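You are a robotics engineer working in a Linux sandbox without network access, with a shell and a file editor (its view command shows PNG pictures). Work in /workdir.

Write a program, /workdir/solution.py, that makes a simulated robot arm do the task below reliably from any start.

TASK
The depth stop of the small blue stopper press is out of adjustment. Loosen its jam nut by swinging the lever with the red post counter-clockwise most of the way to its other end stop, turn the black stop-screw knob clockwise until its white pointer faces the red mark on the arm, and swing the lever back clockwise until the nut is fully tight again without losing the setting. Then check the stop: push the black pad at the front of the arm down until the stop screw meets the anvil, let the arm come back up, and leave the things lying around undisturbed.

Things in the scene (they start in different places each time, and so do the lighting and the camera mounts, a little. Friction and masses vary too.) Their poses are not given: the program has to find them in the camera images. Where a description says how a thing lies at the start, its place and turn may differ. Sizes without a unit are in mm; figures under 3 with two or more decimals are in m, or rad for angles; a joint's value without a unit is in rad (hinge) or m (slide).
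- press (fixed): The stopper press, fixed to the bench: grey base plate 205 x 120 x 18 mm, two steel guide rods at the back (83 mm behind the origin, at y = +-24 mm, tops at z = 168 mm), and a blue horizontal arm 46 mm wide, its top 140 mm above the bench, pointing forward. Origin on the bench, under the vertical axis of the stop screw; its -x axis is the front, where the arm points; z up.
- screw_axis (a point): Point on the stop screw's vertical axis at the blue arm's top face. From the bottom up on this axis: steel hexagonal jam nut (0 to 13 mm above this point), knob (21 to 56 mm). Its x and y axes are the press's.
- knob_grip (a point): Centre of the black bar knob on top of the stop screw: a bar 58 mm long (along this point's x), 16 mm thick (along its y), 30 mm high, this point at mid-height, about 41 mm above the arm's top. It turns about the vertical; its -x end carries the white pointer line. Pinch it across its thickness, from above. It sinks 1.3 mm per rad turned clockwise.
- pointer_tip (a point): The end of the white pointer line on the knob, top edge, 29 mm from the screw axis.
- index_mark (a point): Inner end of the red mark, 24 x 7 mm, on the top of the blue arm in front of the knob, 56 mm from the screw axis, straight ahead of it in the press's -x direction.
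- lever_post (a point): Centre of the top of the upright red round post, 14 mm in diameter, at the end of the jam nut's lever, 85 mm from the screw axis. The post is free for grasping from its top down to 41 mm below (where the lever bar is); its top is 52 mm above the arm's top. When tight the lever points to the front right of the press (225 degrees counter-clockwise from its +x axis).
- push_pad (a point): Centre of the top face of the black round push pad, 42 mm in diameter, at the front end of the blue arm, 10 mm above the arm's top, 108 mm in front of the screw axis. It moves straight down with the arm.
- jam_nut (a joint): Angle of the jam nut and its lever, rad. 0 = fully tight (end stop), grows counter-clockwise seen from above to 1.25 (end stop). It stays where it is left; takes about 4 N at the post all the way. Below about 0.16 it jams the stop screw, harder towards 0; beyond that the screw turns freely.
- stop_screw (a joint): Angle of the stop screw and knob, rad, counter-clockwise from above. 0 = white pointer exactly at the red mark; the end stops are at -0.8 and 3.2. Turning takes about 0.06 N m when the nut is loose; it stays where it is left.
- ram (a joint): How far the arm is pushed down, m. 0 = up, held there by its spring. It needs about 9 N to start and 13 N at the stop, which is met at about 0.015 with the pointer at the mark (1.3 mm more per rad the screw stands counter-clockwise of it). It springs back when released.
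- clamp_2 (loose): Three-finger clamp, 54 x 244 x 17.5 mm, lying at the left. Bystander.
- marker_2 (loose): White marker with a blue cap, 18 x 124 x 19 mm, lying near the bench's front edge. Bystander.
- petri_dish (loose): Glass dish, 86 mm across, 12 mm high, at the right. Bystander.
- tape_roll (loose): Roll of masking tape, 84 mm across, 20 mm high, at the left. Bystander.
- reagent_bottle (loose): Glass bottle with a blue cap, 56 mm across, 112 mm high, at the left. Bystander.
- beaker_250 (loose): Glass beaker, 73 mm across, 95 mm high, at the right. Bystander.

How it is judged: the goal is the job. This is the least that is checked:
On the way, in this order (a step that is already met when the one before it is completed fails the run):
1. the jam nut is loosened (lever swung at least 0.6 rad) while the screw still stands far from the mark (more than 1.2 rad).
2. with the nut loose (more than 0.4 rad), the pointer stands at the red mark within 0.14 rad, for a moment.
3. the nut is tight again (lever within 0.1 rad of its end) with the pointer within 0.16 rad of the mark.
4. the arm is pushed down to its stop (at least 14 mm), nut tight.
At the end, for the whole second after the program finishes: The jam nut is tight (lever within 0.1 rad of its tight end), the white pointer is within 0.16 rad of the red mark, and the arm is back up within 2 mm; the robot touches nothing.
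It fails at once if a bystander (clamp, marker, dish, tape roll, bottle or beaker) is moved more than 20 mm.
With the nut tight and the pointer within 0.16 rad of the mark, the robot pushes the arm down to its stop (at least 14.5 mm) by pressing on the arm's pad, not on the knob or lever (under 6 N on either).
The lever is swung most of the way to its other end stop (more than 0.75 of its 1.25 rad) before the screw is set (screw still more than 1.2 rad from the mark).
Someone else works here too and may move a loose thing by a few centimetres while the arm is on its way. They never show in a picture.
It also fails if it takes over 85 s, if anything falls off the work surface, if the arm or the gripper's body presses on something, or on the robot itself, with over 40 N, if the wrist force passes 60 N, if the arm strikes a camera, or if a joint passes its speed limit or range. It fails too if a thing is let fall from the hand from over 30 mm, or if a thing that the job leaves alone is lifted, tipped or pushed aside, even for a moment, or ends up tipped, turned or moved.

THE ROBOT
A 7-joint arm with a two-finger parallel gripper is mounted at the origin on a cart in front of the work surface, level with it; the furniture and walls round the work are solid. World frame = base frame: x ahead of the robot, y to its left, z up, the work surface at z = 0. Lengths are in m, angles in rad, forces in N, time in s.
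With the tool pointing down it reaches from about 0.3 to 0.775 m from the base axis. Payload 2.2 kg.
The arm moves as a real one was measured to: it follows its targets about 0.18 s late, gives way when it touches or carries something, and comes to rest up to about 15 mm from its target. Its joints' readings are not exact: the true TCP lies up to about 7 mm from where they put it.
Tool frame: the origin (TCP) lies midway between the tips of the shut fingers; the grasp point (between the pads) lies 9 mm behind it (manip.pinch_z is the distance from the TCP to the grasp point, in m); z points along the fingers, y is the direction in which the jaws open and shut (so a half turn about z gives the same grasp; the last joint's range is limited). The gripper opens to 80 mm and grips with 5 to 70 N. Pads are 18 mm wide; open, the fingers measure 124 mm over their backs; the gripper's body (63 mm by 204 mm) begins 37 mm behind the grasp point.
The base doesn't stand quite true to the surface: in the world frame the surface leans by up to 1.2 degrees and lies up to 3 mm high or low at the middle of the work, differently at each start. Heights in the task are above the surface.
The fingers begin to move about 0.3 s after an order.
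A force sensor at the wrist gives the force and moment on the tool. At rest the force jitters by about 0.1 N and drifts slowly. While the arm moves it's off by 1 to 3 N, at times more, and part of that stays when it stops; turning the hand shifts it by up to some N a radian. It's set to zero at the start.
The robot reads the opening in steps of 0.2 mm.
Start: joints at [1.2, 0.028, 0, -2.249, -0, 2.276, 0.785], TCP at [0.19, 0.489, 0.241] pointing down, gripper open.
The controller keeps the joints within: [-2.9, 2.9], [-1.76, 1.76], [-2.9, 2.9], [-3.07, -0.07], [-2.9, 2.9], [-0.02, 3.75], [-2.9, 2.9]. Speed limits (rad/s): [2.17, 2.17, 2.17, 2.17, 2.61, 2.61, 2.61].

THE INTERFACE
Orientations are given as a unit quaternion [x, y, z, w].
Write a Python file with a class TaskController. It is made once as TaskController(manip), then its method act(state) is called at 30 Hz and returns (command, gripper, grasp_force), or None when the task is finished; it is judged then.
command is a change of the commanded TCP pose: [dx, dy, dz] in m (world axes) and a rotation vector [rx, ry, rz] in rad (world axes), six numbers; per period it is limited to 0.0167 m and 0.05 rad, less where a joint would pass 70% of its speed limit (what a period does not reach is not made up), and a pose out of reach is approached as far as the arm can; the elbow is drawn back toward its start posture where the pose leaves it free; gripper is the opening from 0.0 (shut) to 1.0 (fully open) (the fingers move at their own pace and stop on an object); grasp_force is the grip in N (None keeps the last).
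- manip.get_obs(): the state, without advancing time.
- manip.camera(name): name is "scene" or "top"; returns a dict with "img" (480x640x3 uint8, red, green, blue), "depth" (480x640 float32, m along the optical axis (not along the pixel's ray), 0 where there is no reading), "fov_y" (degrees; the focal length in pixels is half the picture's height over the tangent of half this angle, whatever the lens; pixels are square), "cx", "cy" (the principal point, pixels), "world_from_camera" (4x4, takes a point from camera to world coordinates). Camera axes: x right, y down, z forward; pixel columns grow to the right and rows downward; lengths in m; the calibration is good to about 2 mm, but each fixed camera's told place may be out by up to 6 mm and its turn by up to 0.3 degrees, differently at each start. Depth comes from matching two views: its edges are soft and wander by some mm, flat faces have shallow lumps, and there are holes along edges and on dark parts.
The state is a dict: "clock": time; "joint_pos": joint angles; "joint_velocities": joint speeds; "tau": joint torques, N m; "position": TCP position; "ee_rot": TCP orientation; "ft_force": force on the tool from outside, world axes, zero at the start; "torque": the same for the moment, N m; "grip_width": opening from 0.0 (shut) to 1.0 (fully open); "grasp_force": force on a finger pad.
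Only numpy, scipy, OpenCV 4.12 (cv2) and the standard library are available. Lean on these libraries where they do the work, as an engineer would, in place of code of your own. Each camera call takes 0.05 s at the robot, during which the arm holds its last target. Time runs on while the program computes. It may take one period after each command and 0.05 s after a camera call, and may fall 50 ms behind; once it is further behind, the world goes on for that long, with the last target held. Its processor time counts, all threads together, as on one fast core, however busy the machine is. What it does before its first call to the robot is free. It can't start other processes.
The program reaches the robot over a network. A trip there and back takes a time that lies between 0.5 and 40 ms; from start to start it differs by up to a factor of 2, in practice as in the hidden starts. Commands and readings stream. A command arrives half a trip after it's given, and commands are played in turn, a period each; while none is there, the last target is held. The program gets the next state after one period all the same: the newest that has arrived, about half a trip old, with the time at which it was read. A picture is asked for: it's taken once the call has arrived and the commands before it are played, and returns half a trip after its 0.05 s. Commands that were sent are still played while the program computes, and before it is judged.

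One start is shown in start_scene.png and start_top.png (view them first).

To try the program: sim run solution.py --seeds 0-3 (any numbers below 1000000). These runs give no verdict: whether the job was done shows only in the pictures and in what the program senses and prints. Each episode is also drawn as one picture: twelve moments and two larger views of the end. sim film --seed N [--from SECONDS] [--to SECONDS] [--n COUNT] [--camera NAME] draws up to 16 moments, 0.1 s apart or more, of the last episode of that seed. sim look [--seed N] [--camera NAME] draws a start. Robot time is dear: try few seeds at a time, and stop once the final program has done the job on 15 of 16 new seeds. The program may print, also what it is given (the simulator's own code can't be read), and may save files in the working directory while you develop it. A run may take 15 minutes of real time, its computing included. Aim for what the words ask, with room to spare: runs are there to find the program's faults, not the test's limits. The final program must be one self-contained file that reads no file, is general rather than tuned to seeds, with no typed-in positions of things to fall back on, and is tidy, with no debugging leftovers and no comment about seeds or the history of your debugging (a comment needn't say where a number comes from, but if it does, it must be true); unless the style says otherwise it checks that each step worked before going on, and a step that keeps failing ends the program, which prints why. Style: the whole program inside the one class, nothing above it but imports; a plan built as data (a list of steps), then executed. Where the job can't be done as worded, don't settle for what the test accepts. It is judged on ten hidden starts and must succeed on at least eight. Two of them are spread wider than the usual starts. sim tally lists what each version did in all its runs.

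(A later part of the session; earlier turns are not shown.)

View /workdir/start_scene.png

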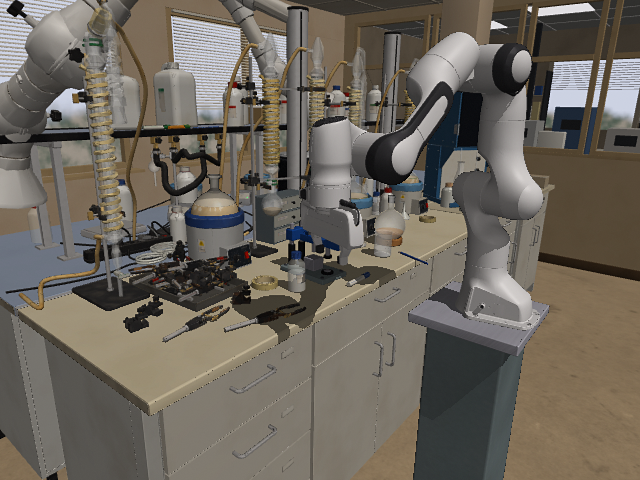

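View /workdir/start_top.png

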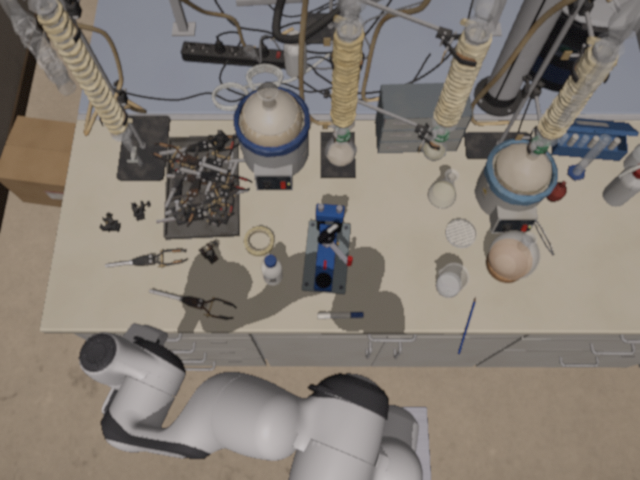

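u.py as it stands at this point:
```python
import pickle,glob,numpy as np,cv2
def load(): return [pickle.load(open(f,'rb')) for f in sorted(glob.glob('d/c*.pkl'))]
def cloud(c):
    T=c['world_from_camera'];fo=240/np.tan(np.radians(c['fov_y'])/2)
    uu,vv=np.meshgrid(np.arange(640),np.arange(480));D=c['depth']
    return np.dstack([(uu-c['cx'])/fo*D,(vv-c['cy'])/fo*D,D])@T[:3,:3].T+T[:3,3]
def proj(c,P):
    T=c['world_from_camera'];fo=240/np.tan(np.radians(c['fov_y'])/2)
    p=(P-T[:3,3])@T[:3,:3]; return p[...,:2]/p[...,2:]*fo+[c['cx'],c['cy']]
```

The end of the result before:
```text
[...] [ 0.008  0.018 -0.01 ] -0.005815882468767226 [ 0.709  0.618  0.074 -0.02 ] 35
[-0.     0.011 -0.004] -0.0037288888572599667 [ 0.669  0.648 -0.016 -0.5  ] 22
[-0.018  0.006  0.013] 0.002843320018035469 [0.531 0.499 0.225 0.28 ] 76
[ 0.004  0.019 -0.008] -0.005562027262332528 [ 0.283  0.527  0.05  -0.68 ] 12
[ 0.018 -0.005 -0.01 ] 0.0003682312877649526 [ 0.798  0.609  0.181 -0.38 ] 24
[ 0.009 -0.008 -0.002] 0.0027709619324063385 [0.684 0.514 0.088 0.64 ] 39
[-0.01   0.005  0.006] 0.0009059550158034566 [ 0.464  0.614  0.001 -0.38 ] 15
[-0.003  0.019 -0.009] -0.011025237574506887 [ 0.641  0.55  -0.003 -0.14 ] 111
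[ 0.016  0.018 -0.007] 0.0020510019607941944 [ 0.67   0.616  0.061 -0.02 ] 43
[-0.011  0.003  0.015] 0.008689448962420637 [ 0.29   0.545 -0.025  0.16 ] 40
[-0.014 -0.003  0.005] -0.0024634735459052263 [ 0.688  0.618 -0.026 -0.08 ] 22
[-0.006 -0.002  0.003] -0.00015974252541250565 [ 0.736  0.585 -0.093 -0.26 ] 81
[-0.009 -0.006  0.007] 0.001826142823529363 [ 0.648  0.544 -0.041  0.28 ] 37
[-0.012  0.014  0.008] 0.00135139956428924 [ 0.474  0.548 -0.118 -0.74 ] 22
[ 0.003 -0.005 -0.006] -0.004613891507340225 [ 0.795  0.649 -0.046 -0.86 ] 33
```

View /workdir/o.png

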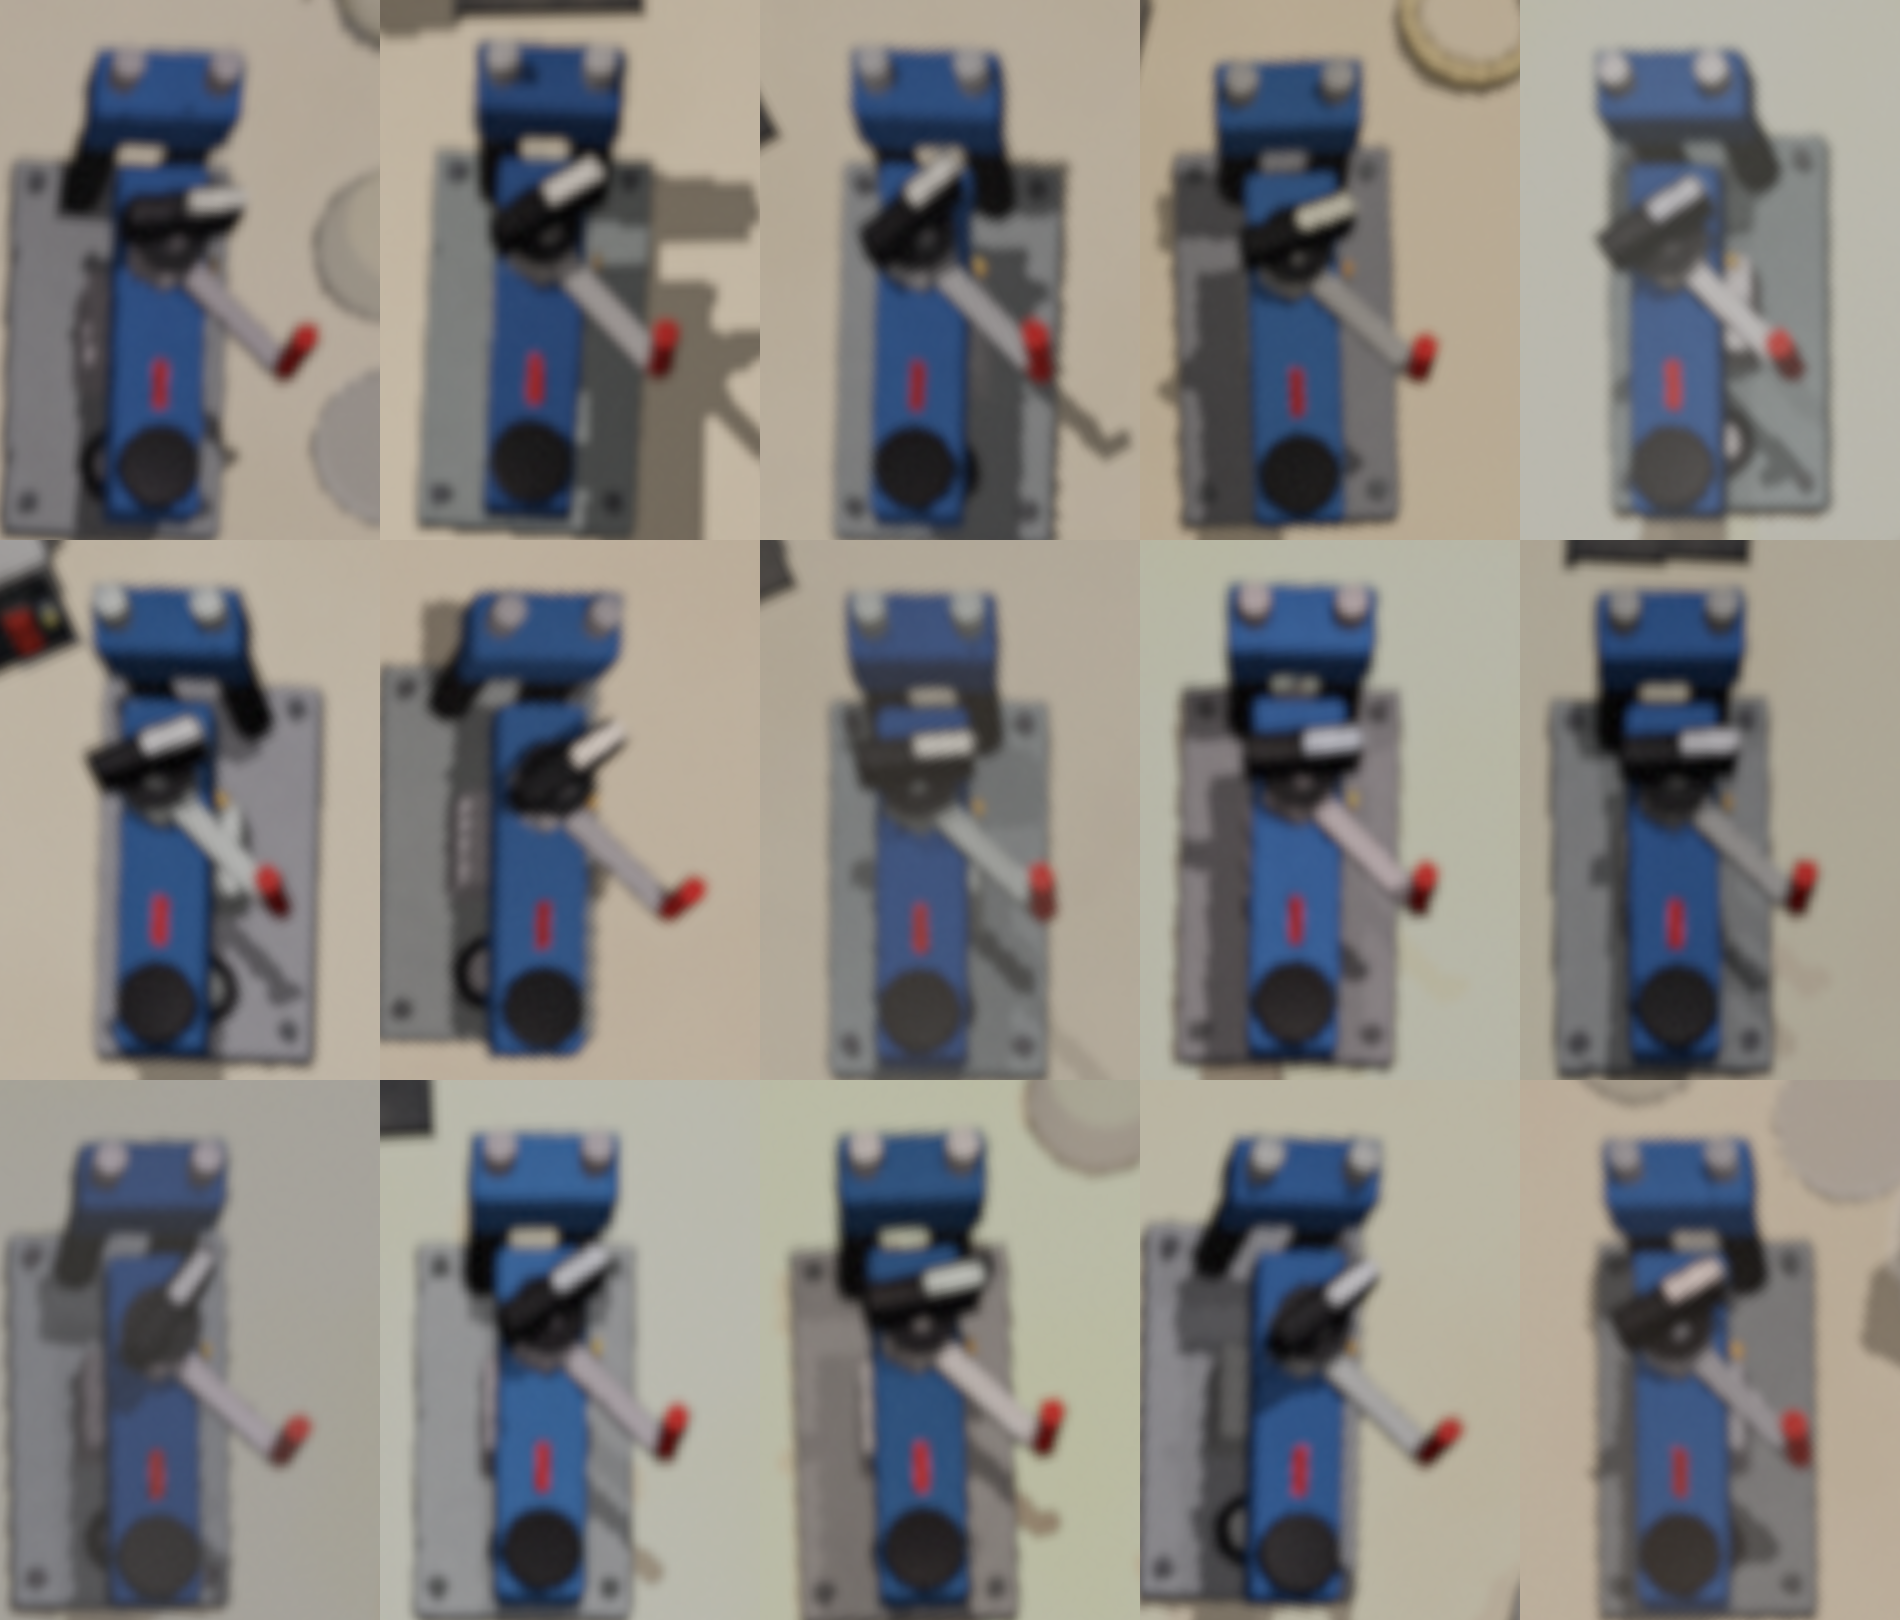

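```bash
cd /workdir; cat > solution.py <<'E'
import cv2
import numpy as np
from scipy import ndimage, optimize
from scipy.spatial.transform import Rotation


class TaskController:
    """Resets the depth stop of the stopper press and tries it.

    The top camera finds the press, its pointer and lever, and the tall things near it.
    Touching and pinching the push pad gives the offset between the camera's world and
    the arm's. Lever and knob are then turned in one or more grips, chosen so that the
    hand keeps clear of the tall things.

    A hand pose is [x, y, z, yaw, tilt]: the grasp point, the heading of the tool's x axis
    (not wrapped), and the lean about the jaw axis. Whatever takes robot time is a
    generator of commands, and raises RuntimeError when its check fails.
    """

    DT = 1 / 30
    DEADLINE = 82.0

    # The press, in its own frame (m, rad).
    ARM_TOP = 0.140
    MARK = np.array([-0.068, 0.0, 0.140])
    PAD = np.array([-0.108, 0.0, 0.150])
    RODS = np.array([[0.083, 0.024, 0.168], [0.083, -0.024, 0.168]])
    PAD_WIDTH = 0.042
    KNOB_TOP, KNOB_LENGTH, KNOB_WIDTH, SCREW_PITCH = 0.196, 0.058, 0.016, 0.0013
    POST_TOP, POST_WIDTH, LEVER_LENGTH, LEVER_TIGHT = 0.192, 0.014, 0.085, np.radians(225)

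    # What counts as done (rad, m).
    LOOSE_GOALS = (1.08, 0.98, 0.88)
    LOOSE_ENOUGH = 0.80
    TIGHT_WITHIN = 0.06
    SET_WITHIN = 0.07
    KEPT_WITHIN = 0.12
    STROKE = 0.0142

    # The hand and its motion.
    FULL_OPENING = 0.080
    GRIP_FORCE = 30.0
    GRIP_DEPTH = 0.011           # grasp point below the top of knob or post
    LIFT = 0.050                 # approach and retreat along the fingers
    TRANSIT_HEIGHT = 0.232       # grasp point height at which the fingers clear the press
    WANTED_CLEARANCE = 0.022
    WRIST_RANGE = 2.6
    BUMP_FORCE = 15.0
    LAG, KP, KI, ADMITTANCE = 0.22, 1.0, 3.0, 0.004

    def __init__(self, manip):
        self.manip = manip
        self.plan = [
            # (name, action, tries)
            ("find the press", self.find_press, 3),
            ("feel the pad's height", self.feel_pad_height, 2),
            ("feel the pad's centre", self.feel_pad_centre, 2),
            ("loosen the jam nut", self.loosen_nut, 3),
            ("set the stop screw", self.set_screw, 3),
            ("tighten the jam nut", self.tighten_nut, 3),
            ("push the arm to its stop", self.push_to_stop, 2),
            ("check that the arm is back up", self.check_arm_up, 2),
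        ]
        self.program = self.execute()
        self.state = None
        self.opening = self.FULL_OPENING
        self.force, self.force_zero = np.zeros(3), np.zeros(3)
        self.target = self.expected = None
        self.last_error, self.unsent = np.zeros(6), np.zeros(6)
        self.bench = self.press = self.obstacles = None
        self.offset = np.zeros(3)      # arm's world minus camera's world, at the press
        self.nut = self.screw = self.pad_height = None

    def act(self, state):
        self.state = state
        self.force += 0.5 * (state["ft_force"] - self.force)
        command = next(self.program, None)
        if command is None:
            return None
        return command, self.opening / self.FULL_OPENING, self.GRIP_FORCE

    def execute(self):
        """Runs the plan. A failed step is tried again; one that keeps failing ends the run."""
        heading = Rotation.from_quat(self.state["ee_rot"]).apply([1, 0, 0])
        self.target = np.r_[self.position(), np.arctan2(heading[1], heading[0]), 0.0]
        self.expected = self.target.copy()
        for name, action, tries in self.plan:
            for _ in range(tries):
                try:
                    yield from action()
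                    break
                except RuntimeError as fault:
                    print(f"{self.state['clock']:.1f} s: could not {name}: {fault}")
                    yield from self.back_off()
                if self.state["clock"] > self.DEADLINE:
                    print("Stopped: out of time.")
                    return
            else:
                print(f"Stopped: could not {name} in {tries} tries.")
                return
        yield from self.back_off()
        print(f"Done in {self.state['clock']:.1f} s: nut {self.nut:.2f} rad, "
              f"pointer {self.screw:.2f} rad.")

    # ------------------------------------------------------------------ the steps

    def find_press(self):
        yield from self.wait(0.1)
        view = self.take_view(frames=5)
        points = self.point_cloud(view)
        self.bench = self.fit_bench(points)
        self.press = self.refine_press(view, self.search_press(view))
        self.nut, self.screw = self.read_lever(view), self.read_pointer(view)
        self.obstacles = self.tall_things(points)

    def feel_pad_height(self):
        self.opening = 0.0
        yield from self.travel(self.above(self.pad_pose()))
        height = yield from self.touch_pad(start=0.020)
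        self.offset[2] += height - self.in_world(self.PAD)[2]
        self.pad_height = height

    def feel_pad_centre(self):
        """Pinches the round pad from two directions; each pinch centres the hand on it.

        The hand leans to the front to keep its body away from the knob and the post.
        """
        yaws = self.press[2] + np.radians([135, 195])
        tilt = -0.25
        if not self.wrist_allows(np.r_[self.in_world(self.PAD), yaws[1], tilt]):
            yaws, tilt = yaws - np.pi, -tilt
        self.opening = self.FULL_OPENING
        yield from self.move(self.target + [0, 0, 0.016, 0, 0], speed=0.1)
        centre = self.in_world(self.PAD) + [0, 0, self.manip.pinch_z - 0.0055]
        yield from self.move(np.r_[centre[:2], self.target[2], yaws[0], tilt], within=0.003)
        yield from self.fingers_arrive()
        jaws, readings = [], []
        for yaw in yaws:
            yield from self.move(np.r_[self.target[:2], centre[2], yaw, tilt], speed=0.06,
                                 within=0.0015)
            yield from self.pinch(self.PAD_WIDTH)
            jaw = Rotation.from_quat(self.state["ee_rot"]).apply([0, 1, 0])
            jaws.append(jaw[:2])
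            readings.append(jaw @ (self.position() - centre))
            yield from self.release(self.PAD_WIDTH + 0.030)
        shift = np.linalg.solve(jaws, readings)
        if np.linalg.norm(shift) > 0.025:
            raise RuntimeError("the pad is not where the camera saw it")
        self.offset[:2] += shift

    def loosen_nut(self):
        """Swings as far towards the other end stop as the things nearby allow."""
        options = [self.plan_grips("lever", self.nut, goal) for goal in self.LOOSE_GOALS]
        grips = options[np.argmin([cost + 0.8 * i for i, (cost, _) in enumerate(options)])][1]
        yield from self.turn("lever", grips)
        if self.nut < self.LOOSE_ENOUGH:
            raise RuntimeError(f"the lever only reached {self.nut:.2f} rad")

    def set_screw(self):
        yield from self.turn("knob", self.plan_grips("knob", self.screw, 0.0)[1])
        yield from self.inspect()
        if abs(self.screw) > self.SET_WITHIN:
            raise RuntimeError(f"the pointer is {self.screw:.2f} rad off the mark")

    def tighten_nut(self):
        if abs(self.screw) > self.KEPT_WITHIN:
            yield from self.turn("lever", self.plan_grips("lever", self.nut, 0.6)[1])
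            yield from self.turn("knob", self.plan_grips("knob", self.screw, 0.0)[1])
        yield from self.turn("lever", self.plan_grips("lever", self.nut, 0.0)[1], seat=True)
        yield from self.inspect()
        if self.nut > self.TIGHT_WITHIN:
            raise RuntimeError(f"the lever is still {self.nut:.2f} rad from its end")
        if abs(self.screw) > self.KEPT_WITHIN:
            raise RuntimeError(f"the pointer has moved {self.screw:.2f} rad off the mark")

    def push_to_stop(self):
        self.opening = 0.0
        yield from self.travel(self.above(self.pad_pose()))
        self.pad_height = yield from self.touch_pad(start=0.008)
        down = np.array([0, 0, -1.0])
        yield from self.push(down, force=24.0, reach=0.035, speed=0.015)
        yield from self.wait(0.5, yielding=np.outer(down, down), admittance=0.0)
        stroke = self.pad_height - self.state["position"][2]
        self.rebase()
        yield from self.move(self.pad_pose(0.008), speed=0.025, bump=np.inf)
        if stroke < self.STROKE:
            raise RuntimeError(f"the arm only went down {1000 * stroke:.1f} mm")

    def check_arm_up(self):
        sag = self.pad_height - (yield from self.touch_pad(start=0.008))
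        if sag > 0.002:
            raise RuntimeError(f"the pad stands {1000 * sag:.1f} mm low")

    # ------------------------------------------------------------------ handling the press

    def pad_pose(self, gap=0.0):
        """Fingertips `gap` above the pad, the hand's body aslant, clear of knob and post."""
        centre = self.in_world(self.PAD) + [0, 0, self.manip.pinch_z + gap]
        poses = [np.r_[centre, self.press[2] + np.radians(a), 0.0] for a in (-25, 155)]
        return min(poses, key=lambda p: abs(p[3] - self.target[3]) + 10 * (not self.wrist_allows(p)))

    def touch_pad(self, start):
        """Lowers the shut fingers onto the pad, too lightly to move it; returns its height."""
        self.opening = 0.0
        yield from self.move(self.pad_pose(start), speed=0.12, within=0.003)
        yield from self.fingers_arrive()
        self.force_zero = self.force.copy()
        yield from self.push(np.array([0, 0, -1.0]), force=3.5, reach=2 * start, speed=0.015)
        return self.state["position"][2]

    def turn(self, part, grips, seat=False):
        """Turns the lever or knob through a list of grips; `seat` ends hard on the tight stop."""
        if not grips:
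            raise RuntimeError(f"there is no room for the hand at the {part}")
        for index, (twist, tilt, end) in enumerate(grips):
            start = self.nut if part == "lever" else self.screw
            width = self.grip_width(part, twist)
            pose = self.grip_pose(part, start, twist, tilt)
            self.opening = min(width + 0.034, self.FULL_OPENING)
            yield from self.travel(self.above(pose))
            yield from self.fingers_arrive()
            yield from self.move(pose, speed=0.1, within=0.002, bump=8.0)
            yield from self.pinch(width)
            yield from self.crank(part, start, end, twist, tilt)
            if seat and index == len(grips) - 1:
                yield from self.push(-self.lever_tangent(0.0), force=12.0, reach=0.025,
                                     speed=0.015, held=True)
            yield from self.wait(0.2, yielding=np.eye(3))
            if part == "lever":
                self.nut = self.lever_angle_in_hand()
            else:
                self.screw = self.yaw() - self.press[2] - twist
            if abs(self.gap() - width) > 0.004:
                raise RuntimeError(f"the {part} slipped from the fingers")
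            yield from self.release(min(width + 0.026, self.FULL_OPENING))
            yield from self.move(self.above(self.target), speed=0.15)

    def crank(self, part, start, end, twist, tilt):
        """Carries the held part round the screw axis, giving way in the directions it is bound."""
        shift = self.target - self.grip_pose(part, start, twist, tilt)
        shift[3:] = 0
        rate = 0.6 if part == "lever" else 1.0
        shares = self.profile(abs(end - start) / rate)
        for step, share in enumerate(np.r_[shares, np.ones(45)]):
            angle = start + share * (end - start)
            yielding = np.eye(3)
            if part == "lever":
                yielding -= np.outer(self.lever_tangent(angle), self.lever_tangent(angle))
            pose = self.grip_pose(part, angle, twist, tilt) + shift
            yield from self.servo(pose, yielding)
            if np.linalg.norm(self.load()) > 25.0:
                raise RuntimeError(f"the {part} is stuck")
            if part == "lever":
                arrived = (abs(self.lever_tangent(end) @ (pose[:3] - self.position())) < 0.003
                           or np.linalg.norm(self.load()) > 12.0)
            else:
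                arrived = abs(pose[3] - self.yaw()) < 0.012
            if step >= len(shares) + 6 and arrived:
                break

    def inspect(self):
        """Swings the arm out of the top camera's way and reads the lever and the pointer."""
        bearing = np.arctan2(self.press[1], self.press[0]) + 0.7
        yaw = np.clip(self.target[3], bearing - 1.2, bearing + 2.6)
        yield from self.travel(np.array([0.42 * np.cos(bearing), 0.42 * np.sin(bearing),
                                         self.target[2], yaw, 0.0]), within=0.03)
        view = self.take_view(frames=2)
        self.nut, self.screw = self.read_lever(view), self.read_pointer(view)

    def back_off(self):
        """Lets go and rises clear of the press."""
        self.rebase()
        if self.press is None or self.position()[2] > self.above(self.target)[2] - 0.005:
            return
        yield from self.wait(0.2, yielding=np.eye(3))
        if self.opening == 0.0 and self.gap() > 0.004:
            yield from self.release(min(self.gap() + 0.026, self.FULL_OPENING))
        self.rebase()
        yield from self.move(self.above(self.target), speed=0.1, within=0.01, bump=np.inf)

    # ------------------------------------------------------------------ geometry and planning

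    def on_press(self, points, press=None):
        """Press coordinates to the camera's world; the press stands square on the bench."""
        x, y, yaw = self.press if press is None else press
        up = np.r_[-self.bench[:2], 1.0]
        back = np.r_[np.cos(yaw), np.sin(yaw), self.bench[:2] @ [np.cos(yaw), np.sin(yaw)]]
        axes = np.array([back, np.cross(up, back), up])
        axes /= np.linalg.norm(axes, axis=1, keepdims=True)
        return np.asarray(points) @ axes + [x, y, self.bench @ [x, y, 1.0]]

    def in_world(self, points):
        """Press coordinates to the arm's world."""
        return self.on_press(points) + self.offset

    def post_point(self, nut, height):
        angle = self.LEVER_TIGHT + nut
        return np.array([self.LEVER_LENGTH * np.cos(angle), self.LEVER_LENGTH * np.sin(angle), height])

    def lever_tangent(self, nut):
        angle = self.press[2] + self.LEVER_TIGHT + nut
        return np.array([-np.sin(angle), np.cos(angle), 0.0])

    def lever_angle_in_hand(self):
        arm = self.position() - self.in_world([0, 0, self.POST_TOP - self.GRIP_DEPTH])
        angle = np.arctan2(arm[1], arm[0]) - self.press[2] - self.LEVER_TIGHT
        return (angle + np.pi) % (2 * np.pi) - np.pi

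    def grip_pose(self, part, angle, twist, tilt):
        """Pose of a hand that turns with the part; twist 0 closes the jaws across its bar."""
        if part == "lever":
            point = self.post_point(angle, self.POST_TOP - self.GRIP_DEPTH)
            yaw = self.LEVER_TIGHT - np.pi + angle
        else:
            point = [0, 0, self.KNOB_TOP - self.GRIP_DEPTH + self.SCREW_PITCH * angle]
            yaw = angle
        return np.r_[self.in_world(point), self.press[2] + yaw + twist, tilt]

    def grip_width(self, part, twist):
        if part == "lever":
            return self.POST_WIDTH
        return self.KNOB_LENGTH if abs(np.sin(twist)) > 0.5 else self.KNOB_WIDTH

    @staticmethod
    def orientation(pose):
        pose = np.asarray(pose)
        return Rotation.from_euler("ZXY", np.stack(
            [pose[..., 3], np.full(pose.shape[:-1], np.pi), pose[..., 4]], axis=-1))

    def above(self, pose):
        """The pose drawn back along the fingers to the transit height."""
        fingers = self.orientation(pose).apply([0, 0, 1])
        rise = max(self.in_world([0, 0, self.TRANSIT_HEIGHT])[2] - pose[2], 0.0)
        return pose + np.r_[fingers * rise / fingers[2], 0, 0]

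    def wrist_allows(self, poses):
        """Whether the last joint, estimated from the hand's heading, stays well in range."""
        joint = np.pi / 4 + np.arctan2(poses[..., 1], poses[..., 0]) - poses[..., 3]
        return np.abs(joint) < self.WRIST_RANGE - 0.7 * np.abs(poses[..., 4])

    def clearance(self, poses, lift=0.0):
        """Distance from the hand's body and wrist, drawn back by up to `lift`, to the obstacles."""
        if not len(self.obstacles):
            return np.full(len(poses), 1.0)
        local = np.abs(((self.obstacles + self.offset) - poses[:, None, :3])
                       @ self.orientation(poses).as_matrix() + [0, 0, 0.095 + lift / 2])
        body = np.linalg.norm(np.maximum(local - [0.015, 0.089, 0.043 + lift / 2], 0), axis=2) - 0.015
        wrist = np.hypot(local[..., 0], local[..., 1]) - 0.050
        behind = ((self.obstacles + self.offset) - poses[:, None, :3]) @ \
            self.orientation(poses).apply([0, 0, -1])[..., None]
        wrist = np.hypot(np.maximum(wrist, 0), np.maximum(0.10 - behind[..., 0], 0)) + np.minimum(wrist, 0)
        return np.minimum(body, wrist).min(axis=1)

    def plan_grips(self, part, start, end):
        """Cheapest chain of grips (twist, tilt, end angle) for a turn, with its cost.

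        A grip costs one unit, more if it is tilted, not across the bar, or short of room.
        """
        angles = np.linspace(start, end, int(abs(end - start) / 0.15) + 2)
        spacing = np.pi / 6 if part == "lever" else np.pi / 2
        grips = [(twist, tilt) for twist in np.arange(-2 * np.pi, 1.5 * np.pi + 0.1, spacing)
                 for tilt in (0.0, -0.3, 0.3)]
        upright = np.array([self.grip_pose(part, angle, 0.0, 0.0) for angle in angles])
        poses = upright + np.c_[np.zeros((len(grips), 3)), grips][:, None]
        allowed = self.wrist_allows(poses)
        room = np.full(allowed.shape, -1.0)
        room[allowed] = self.clearance(poses[allowed], self.LIFT)
        twist, tilt = np.transpose(grips)
        base = 1 + 0.8 * np.abs(np.sin(twist)) + np.abs(tilt)
        best = [(0.0, self.target[3], [])]
        for j in range(1, len(angles)):
            choices = []
            for i, (cost, yaw, chain) in enumerate(best):
                least = room[:, i:j + 1].min(axis=1)
                shortfall = np.maximum(self.WANTED_CLEARANCE - least, 0)
                total = cost + base + (shortfall / 0.008) ** 2 + 0.1 * np.abs(poses[:, i, 3] - yaw)
                total[least < -0.005] = np.inf
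                k = np.argmin(total)
                choices.append((total[k], poses[k, j, 3], chain + [(*grips[k], angles[j])]))
            best.append(min(choices, key=lambda choice: choice[0]))
        cost, _, chain = best[-1]
        return cost, chain if np.isfinite(cost) else []

    def plan_route(self, goal):
        """Poses from here to the goal, bowed towards the robot if the hand needs room to turn."""
        start = self.above(self.target)
        share = np.linspace(0, 1, 25)[:, None]
        routes = [start + share * (goal - start)]
        for bow in (0.03, 0.06, 0.10, 0.14):
            route = start + np.clip(1.5 * share - 0.25, 0, 1) * (goal - start)
            route[:, 0] -= bow * np.clip(6 * np.minimum(share, 1 - share), 0, 1)[:, 0]
            routes.append(route)
        rooms = [self.clearance(route) for route in routes]
        needed = min(self.WANTED_CLEARANCE + 0.01, rooms[0][0], rooms[0][-1]) - 0.002
        return routes[np.argmax([min(room.min(), needed) for room in rooms])]

    # ------------------------------------------------------------------ motion

    def position(self):
        """The measured grasp point."""
        fingers = Rotation.from_quat(self.state["ee_rot"]).apply([0, 0, 1])
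        return self.state["position"] - self.manip.pinch_z * fingers

    def yaw(self):
        """The measured heading, unwrapped to lie near the target's."""
        jaw = Rotation.from_quat(self.state["ee_rot"]).apply([0, 1, 0])
        turn = np.arctan2(jaw[0], -jaw[1]) - self.target[3]
        return self.target[3] + (turn + np.pi) % (2 * np.pi) - np.pi

    def gap(self):
        return self.state["grip_width"] * self.FULL_OPENING

    def load(self):
        return self.force - self.force_zero

    def servo(self, pose, yielding=None, admittance=ADMITTANCE):
        """One period of following `pose`, with PI feedback against the joints' friction.

        In the directions of the projection `yielding` the hand follows the force instead.
        """
        step = np.r_[pose[:3] - self.target[:3],
                     (self.orientation(pose) * self.orientation(self.target).inv()).as_rotvec()]
        self.expected += (self.target - self.expected) * self.DT / self.LAG
        self.target = np.array(pose)
        turn = self.orientation(self.expected) * Rotation.from_quat(self.state["ee_rot"]).inv()
        error = np.r_[self.expected[:3] - self.position(), turn.as_rotvec()]
        if yielding is not None:
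            error[:3] -= yielding @ error[:3]
            self.last_error[:3] -= yielding @ self.last_error[:3]
            load = yielding @ self.load()
            step[:3] += admittance * self.DT * (load - np.clip(load, -1.0, 1.0))
        step += self.KP * (error - self.last_error) + self.KI * self.DT * error
        self.last_error = error
        step[:3] += np.cross(step[3:], self.state["position"] - self.position())
        self.unsent += step
        scale = max(1.0, np.linalg.norm(self.unsent[:3]) / 0.016, np.linalg.norm(self.unsent[3:]) / 0.049)
        command = self.unsent / scale
        self.unsent = self.unsent - command
        yield command

    def rebase(self):
        """Takes the place where the hand now is as its target."""
        self.target[:3] = self.expected[:3] = self.position()
        self.last_error[:3] = 0

    def wait(self, seconds, **compliance):
        for _ in range(round(seconds / self.DT)):
            yield from self.servo(self.target, **compliance)

    def profile(self, seconds):
        """Shares of the way, one per period, for a move of `seconds` at full speed, with ramps."""
        speed = np.convolve(np.ones(max(int(np.ceil(seconds / self.DT)), 1)), np.hanning(13)[1:-1])
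        return np.cumsum(speed) / speed.sum()

    def follow(self, route, speed, within=None, bump=BUMP_FORCE):
        """Follows a list of poses and, if `within` is given, waits to get that close."""
        legs = np.diff(route, axis=0)
        times = np.r_[0, np.cumsum(np.hypot(np.linalg.norm(legs[:, :3], axis=1) / speed,
                                            np.linalg.norm(legs[:, 3:], axis=1) / 1.25) + 1e-6)]
        shares = self.profile(times[-1])
        before = self.force.copy()
        for step, share in enumerate(np.r_[shares, np.ones(45 if within else 3)]):
            yield from self.servo(np.array([np.interp(share * times[-1], times, column)
                                            for column in np.transpose(route)]))
            if np.linalg.norm(self.force - before) > bump + np.linalg.norm(before - self.force_zero):
                raise RuntimeError("the hand bumped into something")
            if (within and step >= len(shares) and abs(self.target[3] - self.yaw()) < 12 * within
                    and np.linalg.norm(self.target[:3] - self.position()) < within):
                return
        if within and np.linalg.norm(self.target[:3] - self.position()) > within + 0.005:
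            raise RuntimeError("the hand did not reach its target")

    def move(self, pose, speed=0.3, **checks):
        yield from self.follow([self.target.copy(), pose], speed, **checks)

    def travel(self, goal, within=0.005):
        """Rises to the transit height and goes to the goal."""
        yield from self.follow([self.target.copy(), *self.plan_route(goal)], 0.35, within=within)

    def push(self, direction, force, reach, speed, held=False):
        """Advances until the resistance reaches `force`."""
        yielding = np.eye(3) - np.outer(direction, direction) if held else None
        for _ in range(round(reach / speed / self.DT)):
            if -direction @ self.load() > force:
                return
            yield from self.servo(self.target + np.r_[direction * speed * self.DT, 0, 0], yielding)
        raise RuntimeError("the hand met no resistance")

    def fingers_arrive(self):
        for _ in range(60):
            if abs(self.gap() - self.opening) < 0.004:
                return
            yield from self.servo(self.target)
        raise RuntimeError("the fingers are blocked")

    def pinch(self, width):
        """Shuts the fingers on a fixed part, letting it draw the hand to its middle."""
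        self.force_zero = self.force.copy()
        self.opening = 0.0
        jaw = self.orientation(self.target).apply([0, 1, 0])
        gaps = []
        for _ in range(75):
            yield from self.servo(self.target, np.outer(jaw, jaw))
            gaps.append(self.gap())
            if len(gaps) > 18 and gaps[-6] - gaps[-1] < 0.0003:
                break
        self.rebase()
        if abs(self.gap() - width) > 0.003:
            raise RuntimeError(f"the fingers shut to {1000 * self.gap():.1f} mm, not {1000 * width:.0f}")

    def release(self, opening):
        """Opens the fingers without moving the hand."""
        self.rebase()
        self.opening = opening
        for _ in range(45):
            if self.gap() > opening - 0.010:
                return
            yield from self.servo(self.target)
        raise RuntimeError("the fingers do not open")

    # ------------------------------------------------------------------ vision

    def take_view(self, frames):
        """Averaged top pictures, with the colour channels that pick out the press's parts."""
        shots = [self.manip.camera("top") for _ in range(frames)]
        view = dict(shots[0])
        red, green, blue = cv2.split(sum(shot["img"].astype(np.float32) for shot in shots) / frames)
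        view.update(depths=[shot["depth"] for shot in shots],
                    focal=240 / np.tan(np.radians(view["fov_y"]) / 2),
                    red=(red - np.maximum(green, blue)) / 255, blue=(blue - red) / 255,
                    white=np.minimum(np.minimum(red, green), blue) / 255)
        return view

    @staticmethod
    def rays(view, columns, rows):
        """World directions through pixels, of unit length along the optical axis."""
        local = np.stack([(columns - view["cx"]) / view["focal"], (rows - view["cy"]) / view["focal"],
                          np.ones(np.shape(rows))], axis=-1)
        return local @ view["world_from_camera"][:3, :3].T

    @staticmethod
    def sample(view, channel, points):
        """A colour channel's values where world points appear in the picture."""
        pose = view["world_from_camera"]
        local = (points - pose[:3, 3]) @ pose[:3, :3]
        pixels = view["focal"] * local[..., :2] / local[..., 2:] + [view["cx"], view["cy"]]
        return ndimage.map_coordinates(view[channel], [pixels[..., 1], pixels[..., 0]], order=1)

    @staticmethod
    def patch(centre, length, width):
        """A level grid of points, about 2 mm apart."""
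        x, y = np.meshgrid(*[np.linspace(-size / 2, size / 2, int(size / 0.002) + 1)
                             for size in (length, width)])
        return np.c_[x.ravel(), y.ravel(), np.zeros(x.size)] + centre

    def point_cloud(self, view):
        depths = np.array(view["depths"])
        rows, columns = np.nonzero((depths.min(axis=0) > 0) & (np.ptp(depths, axis=0) < 0.05))
        depth = depths.mean(axis=0)[rows, columns]
        return view["world_from_camera"][:3, 3] + self.rays(view, columns, rows) * depth[:, None]

    @staticmethod
    def fit_bench(points):
        """The bench within reach as z = a x + b y + c."""
        reach = np.hypot(points[:, 0], points[:, 1])
        near = points[(np.abs(points[:, 2]) < 0.03) & (reach > 0.35) & (reach < 0.8)][::4]
        if len(near) < 500:
            raise RuntimeError("the bench is not in view")
        terms, keep = np.c_[near[:, :2], np.ones(len(near))], slice(None)
        for limit in (0.015, 0.008, 0.006, 0.005, 0.005):
            plane = np.linalg.lstsq(terms[keep], near[keep, 2], rcond=None)[0]
            keep = np.abs(terms @ plane - near[:, 2]) < limit
        return plane

    def search_press(self, view):
        """Tries each small red blob within reach as the mark, with the press at every heading."""
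        _, _, stats, blobs = cv2.connectedComponentsWithStats((view["red"] > 0.09).astype(np.uint8))
        blobs = blobs[(stats[:, cv2.CC_STAT_AREA] > 3) & (stats[:, cv2.CC_STAT_AREA] < 150)]
        eye, rays = view["world_from_camera"][:3, 3], self.rays(view, *blobs.T)
        marks = eye + rays * (self.ARM_TOP - eye[2]) / rays[:, 2:]
        marks = marks[np.hypot(marks[:, 0], marks[:, 1]) < 0.8]
        beside = np.array([0, 0.014, 0])
        template = [
            ("red", self.patch(self.MARK, 0.018, 0), 1.0),
            ("blue", self.patch(self.MARK + beside, 0.024, 0), 0.5),
            ("blue", self.patch(self.MARK - beside, 0.024, 0), 0.5),
            ("blue", self.patch(self.RODS.mean(axis=0) - [0.008, 0, 0.008], 0.008, 0.016), 1.0),
            ("blue", self.patch(self.PAD, 0.02, 0.004), -1.0),
            ("white", self.patch(self.PAD, 0.02, 0.004), -0.5),
            ("white", self.RODS, 0.3),
        ]
        best_score, best = -np.inf, None
        for yaw in np.arange(-np.pi, np.pi, 0.05):
            origins = marks - self.on_press(self.MARK, (0, 0, yaw))
            origins[:, 2] = origins[:, :2] @ self.bench[:2]
            scores = sum(weight * self.sample(view, channel, origins[:, None] + self.on_press(
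                points, (0, 0, yaw))).mean(axis=1) for channel, points, weight in template)
            if len(scores) and scores.max() > best_score:
                best_score, best = scores.max(), np.r_[origins[scores.argmax(), :2], yaw]
        if best_score < 0.3:
            raise RuntimeError("nothing in view looks like the press")
        return best

    def refine_press(self, view, press):
        """Centres the model on the red mark and lines it up with the guide rods' tops."""
        mark = self.patch(self.MARK, 0.024, 0.006)
        rods = np.vstack([self.patch(rod, 0.008, 0.008) for rod in self.RODS])

        def mismatch(pose):
            return -(3 * self.sample(view, "red", self.on_press(mark, pose)).mean()
                     + self.sample(view, "white", self.on_press(rods, pose)).mean())

        simplex = press + np.vstack([np.zeros(3), np.diag([0.002, 0.002, 0.02])])
        return optimize.minimize(mismatch, press, method="Nelder-Mead",
                                 options={"initial_simplex": simplex, "xatol": 1e-4}).x

    def read_lever(self, view):
        """The nut's angle at which the post's top looks reddest."""
        angles = np.arange(-0.2, 1.45, 0.005)
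        tops = np.array([self.patch(self.post_point(angle, self.POST_TOP), 0.008, 0.008)
                         for angle in angles])
        scores = self.sample(view, "red", self.on_press(tops)).mean(axis=1)
        if scores.max() < 0.12:
            raise RuntimeError("the red post is not in view")
        return angles[scores.argmax()]

    def read_pointer(self, view):
        """The screw's angle at which a white stripe with dark borders fits the knob's top."""
        angles = np.arange(-1.0, 3.4, 0.01)

        def whiteness(points):
            turned = np.einsum("aij,pj->api", Rotation.from_euler("z", angles).as_matrix(), points)
            turned[..., 2] += self.KNOB_TOP + self.SCREW_PITCH * angles[:, None]
            return self.sample(view, "white", self.on_press(turned)).mean(axis=1)

        stripe = whiteness(self.patch([-0.016, 0, 0], 0.022, 0.006))
        borders = whiteness(np.vstack([self.patch([-0.016, y, 0], 0.022, 0) for y in (-0.007, 0.007)]))
        tail = whiteness(self.patch([0.016, 0, 0], 0.018, 0.006))
        scores = stripe - 0.5 * borders - 0.5 * tail
        if scores.max() < 0.12:
            raise RuntimeError("the pointer is not in view")
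        return angles[scores.argmax()]

    def tall_things(self, points):
        """Points near the press, other than its own, that stand as high as the hand's body."""
        local = points - self.on_press([0, 0, 0])
        distance = np.hypot(local[:, 0], local[:, 1])
        own = (distance < 0.04) | (np.linalg.norm(
            points - self.on_press(self.post_point(self.nut, self.POST_TOP)), axis=1) < 0.03)
        tall = points[(local[:, 2] > 0.205) & (local[:, 2] < 0.55) & (distance < 0.25) & ~own]
        _, cell, counts = np.unique(np.floor(tall / [0.008, 0.008, 0.025]), axis=0,
                                    return_inverse=True, return_counts=True)
        sums = np.zeros((len(counts), 3))
        np.add.at(sums, cell.ravel(), tall)
        return (sums / counts[:, None])[counts >= 3]
E
cat > off.py <<'E'
from u import *
import time,sys
from solution import TaskController as TC
from scipy import optimize
np.set_printoptions(precision=3,suppress=True,linewidth=200)
class M:
    pinch_z=.0088
    def __init__(s,d): s.d=d;s.i=0
    def camera(s,n): s.i+=1;return s.d[n][s.i%len(s.d[n])]
tiles=[]
for d in load():
    c=TC(M(d));t=time.time()
    while c.press is None or c.obstacles is None: c.act(d['st'])
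    t=time.time()-t
    v=c.take_view(3)
    def fit(ch,pts):
        r=optimize.minimize(lambda x:-c.sample(v,ch,c.on_press(pts+np.r_[x/1000,0])).mean(),[0,0],method='Nelder-Mead',options={'initial_simplex':[[0,0],[1,0],[0,1]]});return np.r_[r.x.round(1),-r.fun]
    from scipy.spatial.transform import Rotation as R
    def st(x):
        W=lambda p:c.sample(v,'white',c.on_press(R.from_euler('z',x[2]).apply(p)+[x[0]/1e3,x[1]/1e3,.196+.0013*x[2]])).mean()
        return -(W(c.patch([-.015,0,0],.026,.006))-.5*W(np.vstack([c.patch([-0.016, y, 0], 0.022, 0) for y in (-0.007, 0.007)])))
    r=optimize.minimize(st,[0,0,c.screw],method='Nelder-Mead',options={'initial_simplex':[[0,0,c.screw],[1,0,c.screw],[0,1,c.screw],[0,0,c.screw+.05]]})
    print('%.2fs'%t,c.press,'nut %.3f screw %.2f'%(c.nut,c.screw),len(c.obstacles),fit('red',c.patch(c.MARK,.024,.006)),[fit('white',c.patch(r_,.008,.008)) for r_ in c.RODS],fit('red',c.patch(c.post_point(0,.192),.008,.008)),r.x-[0,0,c.screw])
    for part,a,b in(('lever',0,1.08),('lever',0,.98),('lever',0,.88),('knob',c.screw,0)):
        t=time.time();cost,g=c.plan_grips(part,a,b);t=time.time()-t;o=[];s=a
        for tw,ti,e in g:
            o.append((round(np.degrees(tw)),ti,round(float(e),2),round(1000*float(c.clearance(np.array([c.grip_pose(part,x,tw,ti) for x in np.linspace(s,e,20)]),.05).min()))));s=e
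        if cost>1.5:print('     ',part,b,'%.2f %.2fs'%(cost,t),o)
E
python3 off.py
```

```text
0.18s [ 0.666 -0.1    0.071] nut -0.040 screw 1.52 291 [-0.4   -0.1    0.144] [array([22.   ,  0.4  ,  0.611]), array([28.4  , -8.8  ,  0.611])] [-4.4    0.9    0.356] [-2.522 -0.277  0.136]
      lever 1.08 2.32 0.01s [(-120, 0.3, 1.08, 20)]
      lever 0.98 2.06 0.01s [(60, -0.3, 0.98, 26)]
      lever 0.88 2.06 0.01s [(60, -0.3, 0.88, 32)]
      knob 0 1.92 0.00s [(-90, 0.0, 0.0, 22)]
0.13s [ 0.622  0.073 -0.064] nut -0.010 screw 2.03 162 [-0.4   -0.     0.202] [array([6.8  , 0.3  , 0.596]), array([ 14.7  , -85.7  ,   0.626])] [-3.7   -1.1    0.383] [-1.74  -0.362  0.085]
0.13s [ 0.648 -0.016 -0.531] nut 0.005 screw 2.28 260 [-0.2    0.     0.123] [array([15.2  , -1.5  ,  0.606]), array([ 18.2  , -20.4  ,   0.609])] [-2.8   -2.4    0.401] [-1.411 -0.459  0.018]
0.13s [0.496 0.227 0.307] nut -0.030 screw 1.75 0 [-0.1    0.     0.131] [array([ 14.7  , -22.   ,   0.578]), array([15.6  , -0.   ,  0.574])] [-4.1    0.3    0.392] [-2.784  0.036  0.131]
0.13s [ 0.531  0.052 -0.676] nut -0.015 screw 2.03 163 [0.   0.   0.19] [array([-2.4  ,  0.3  ,  0.663]), array([-2.5  , -0.5  ,  0.668])] [-3.4  -1.3   0.32] [-2.701 -0.156  0.094]
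0.14s [ 0.611  0.178 -0.408] nut -0.015 screw 1.84 269 [0.1   0.    0.203] [array([-2.   , -0.2  ,  0.645]), array([-2.1  , -0.1  ,  0.642])] [-4.2   -1.8    0.366] [-2.507 -0.021  0.066]
0.13s [0.516 0.087 0.624] nut -0.035 screw 2.11 157 [ 0.1   -0.     0.122] [array([-3.2  ,  1.3  ,  0.523]), array([-27.  , -16.4 ,   0.62])] [-2.6   1.7   0.41] [-1.785  1.043  0.06 ]
0.13s [ 0.613  0.001 -0.385] nut 0.005 screw 1.57 288 [-0.1    0.     0.146] [array([0.9  , 0.2  , 0.596]), array([ 1.6  , -0.3  ,  0.596])] [-2.4   -2.1    0.337] [-1.89  -0.034  0.092]
0.13s [ 0.554 -0.002 -0.161] nut -0.030 screw 1.52 201 [-0.1   -0.     0.116] [array([ 17.1  , -22.6  ,   0.658]), array([ -6.5  , -50.7  ,   0.662])] [-4.1   -0.1    0.375] [-2.967 -0.011  0.159]
0.13s [ 0.617  0.064 -0.004] nut -0.035 screw 1.47 198 [-0.3  -0.    0.18] [array([ 2.5 , 24.4 ,  0.59]), array([ 7.6  , 13.4  ,  0.551])] [-4.7    0.5    0.361] [-2.614 -0.366  0.137]
0.13s [ 0.541 -0.022  0.177] nut -0.025 screw 2.42 230 [ 0.    -0.     0.126] [array([-2.6  ,  0.1  ,  0.564]), array([0.   , 0.2  , 0.563])] [-3.     0.1    0.281] [-2.516  0.063  0.079]
0.13s [ 0.618 -0.028 -0.085] nut -0.030 screw 2.03 320 [-0.3   -0.     0.167] [array([ 36.7  , -17.6  ,   0.682]), array([61.7  ,  1.5  ,  0.684])] [-4.6    0.     0.377] [-2.185 -1.694  0.139]
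0.14s [ 0.585 -0.091 -0.228] nut -0.030 screw 1.60 284 [-0.    -0.     0.227] [array([ 1.2  , -0.   ,  0.638]), array([0.5  , 0.2  , 0.638])] [-4.5    0.     0.376] [-2.227  0.165  0.12 ]
0.14s [ 0.542 -0.043  0.263] nut -0.025 screw 2.16 218 [ 0.    -0.     0.166] [array([-2.   ,  0.1  ,  0.601]), array([-1.2  , -0.6  ,  0.602])] [-2.6    0.3    0.341] [-2.054  0.203  0.088]
0.13s [ 0.547 -0.116 -0.734] nut -0.020 screw 1.93 153 [-0.4   -0.     0.129] [array([ 1.6  , 21.6  ,  0.612]), array([31.   , -0.2  ,  0.612])] [-4.2   -1.     0.367] [-2.292 -0.001  0.089]
0.14s [ 0.652 -0.048 -0.854] nut 0.010 screw 1.66 294 [-0.1    0.1    0.144] [array([ 1.9  , 35.   ,  0.611]), array([13.2  ,  2.2  ,  0.597])] [-2.9  -3.6   0.36] [-1.927 -0.415  0.04 ]
```

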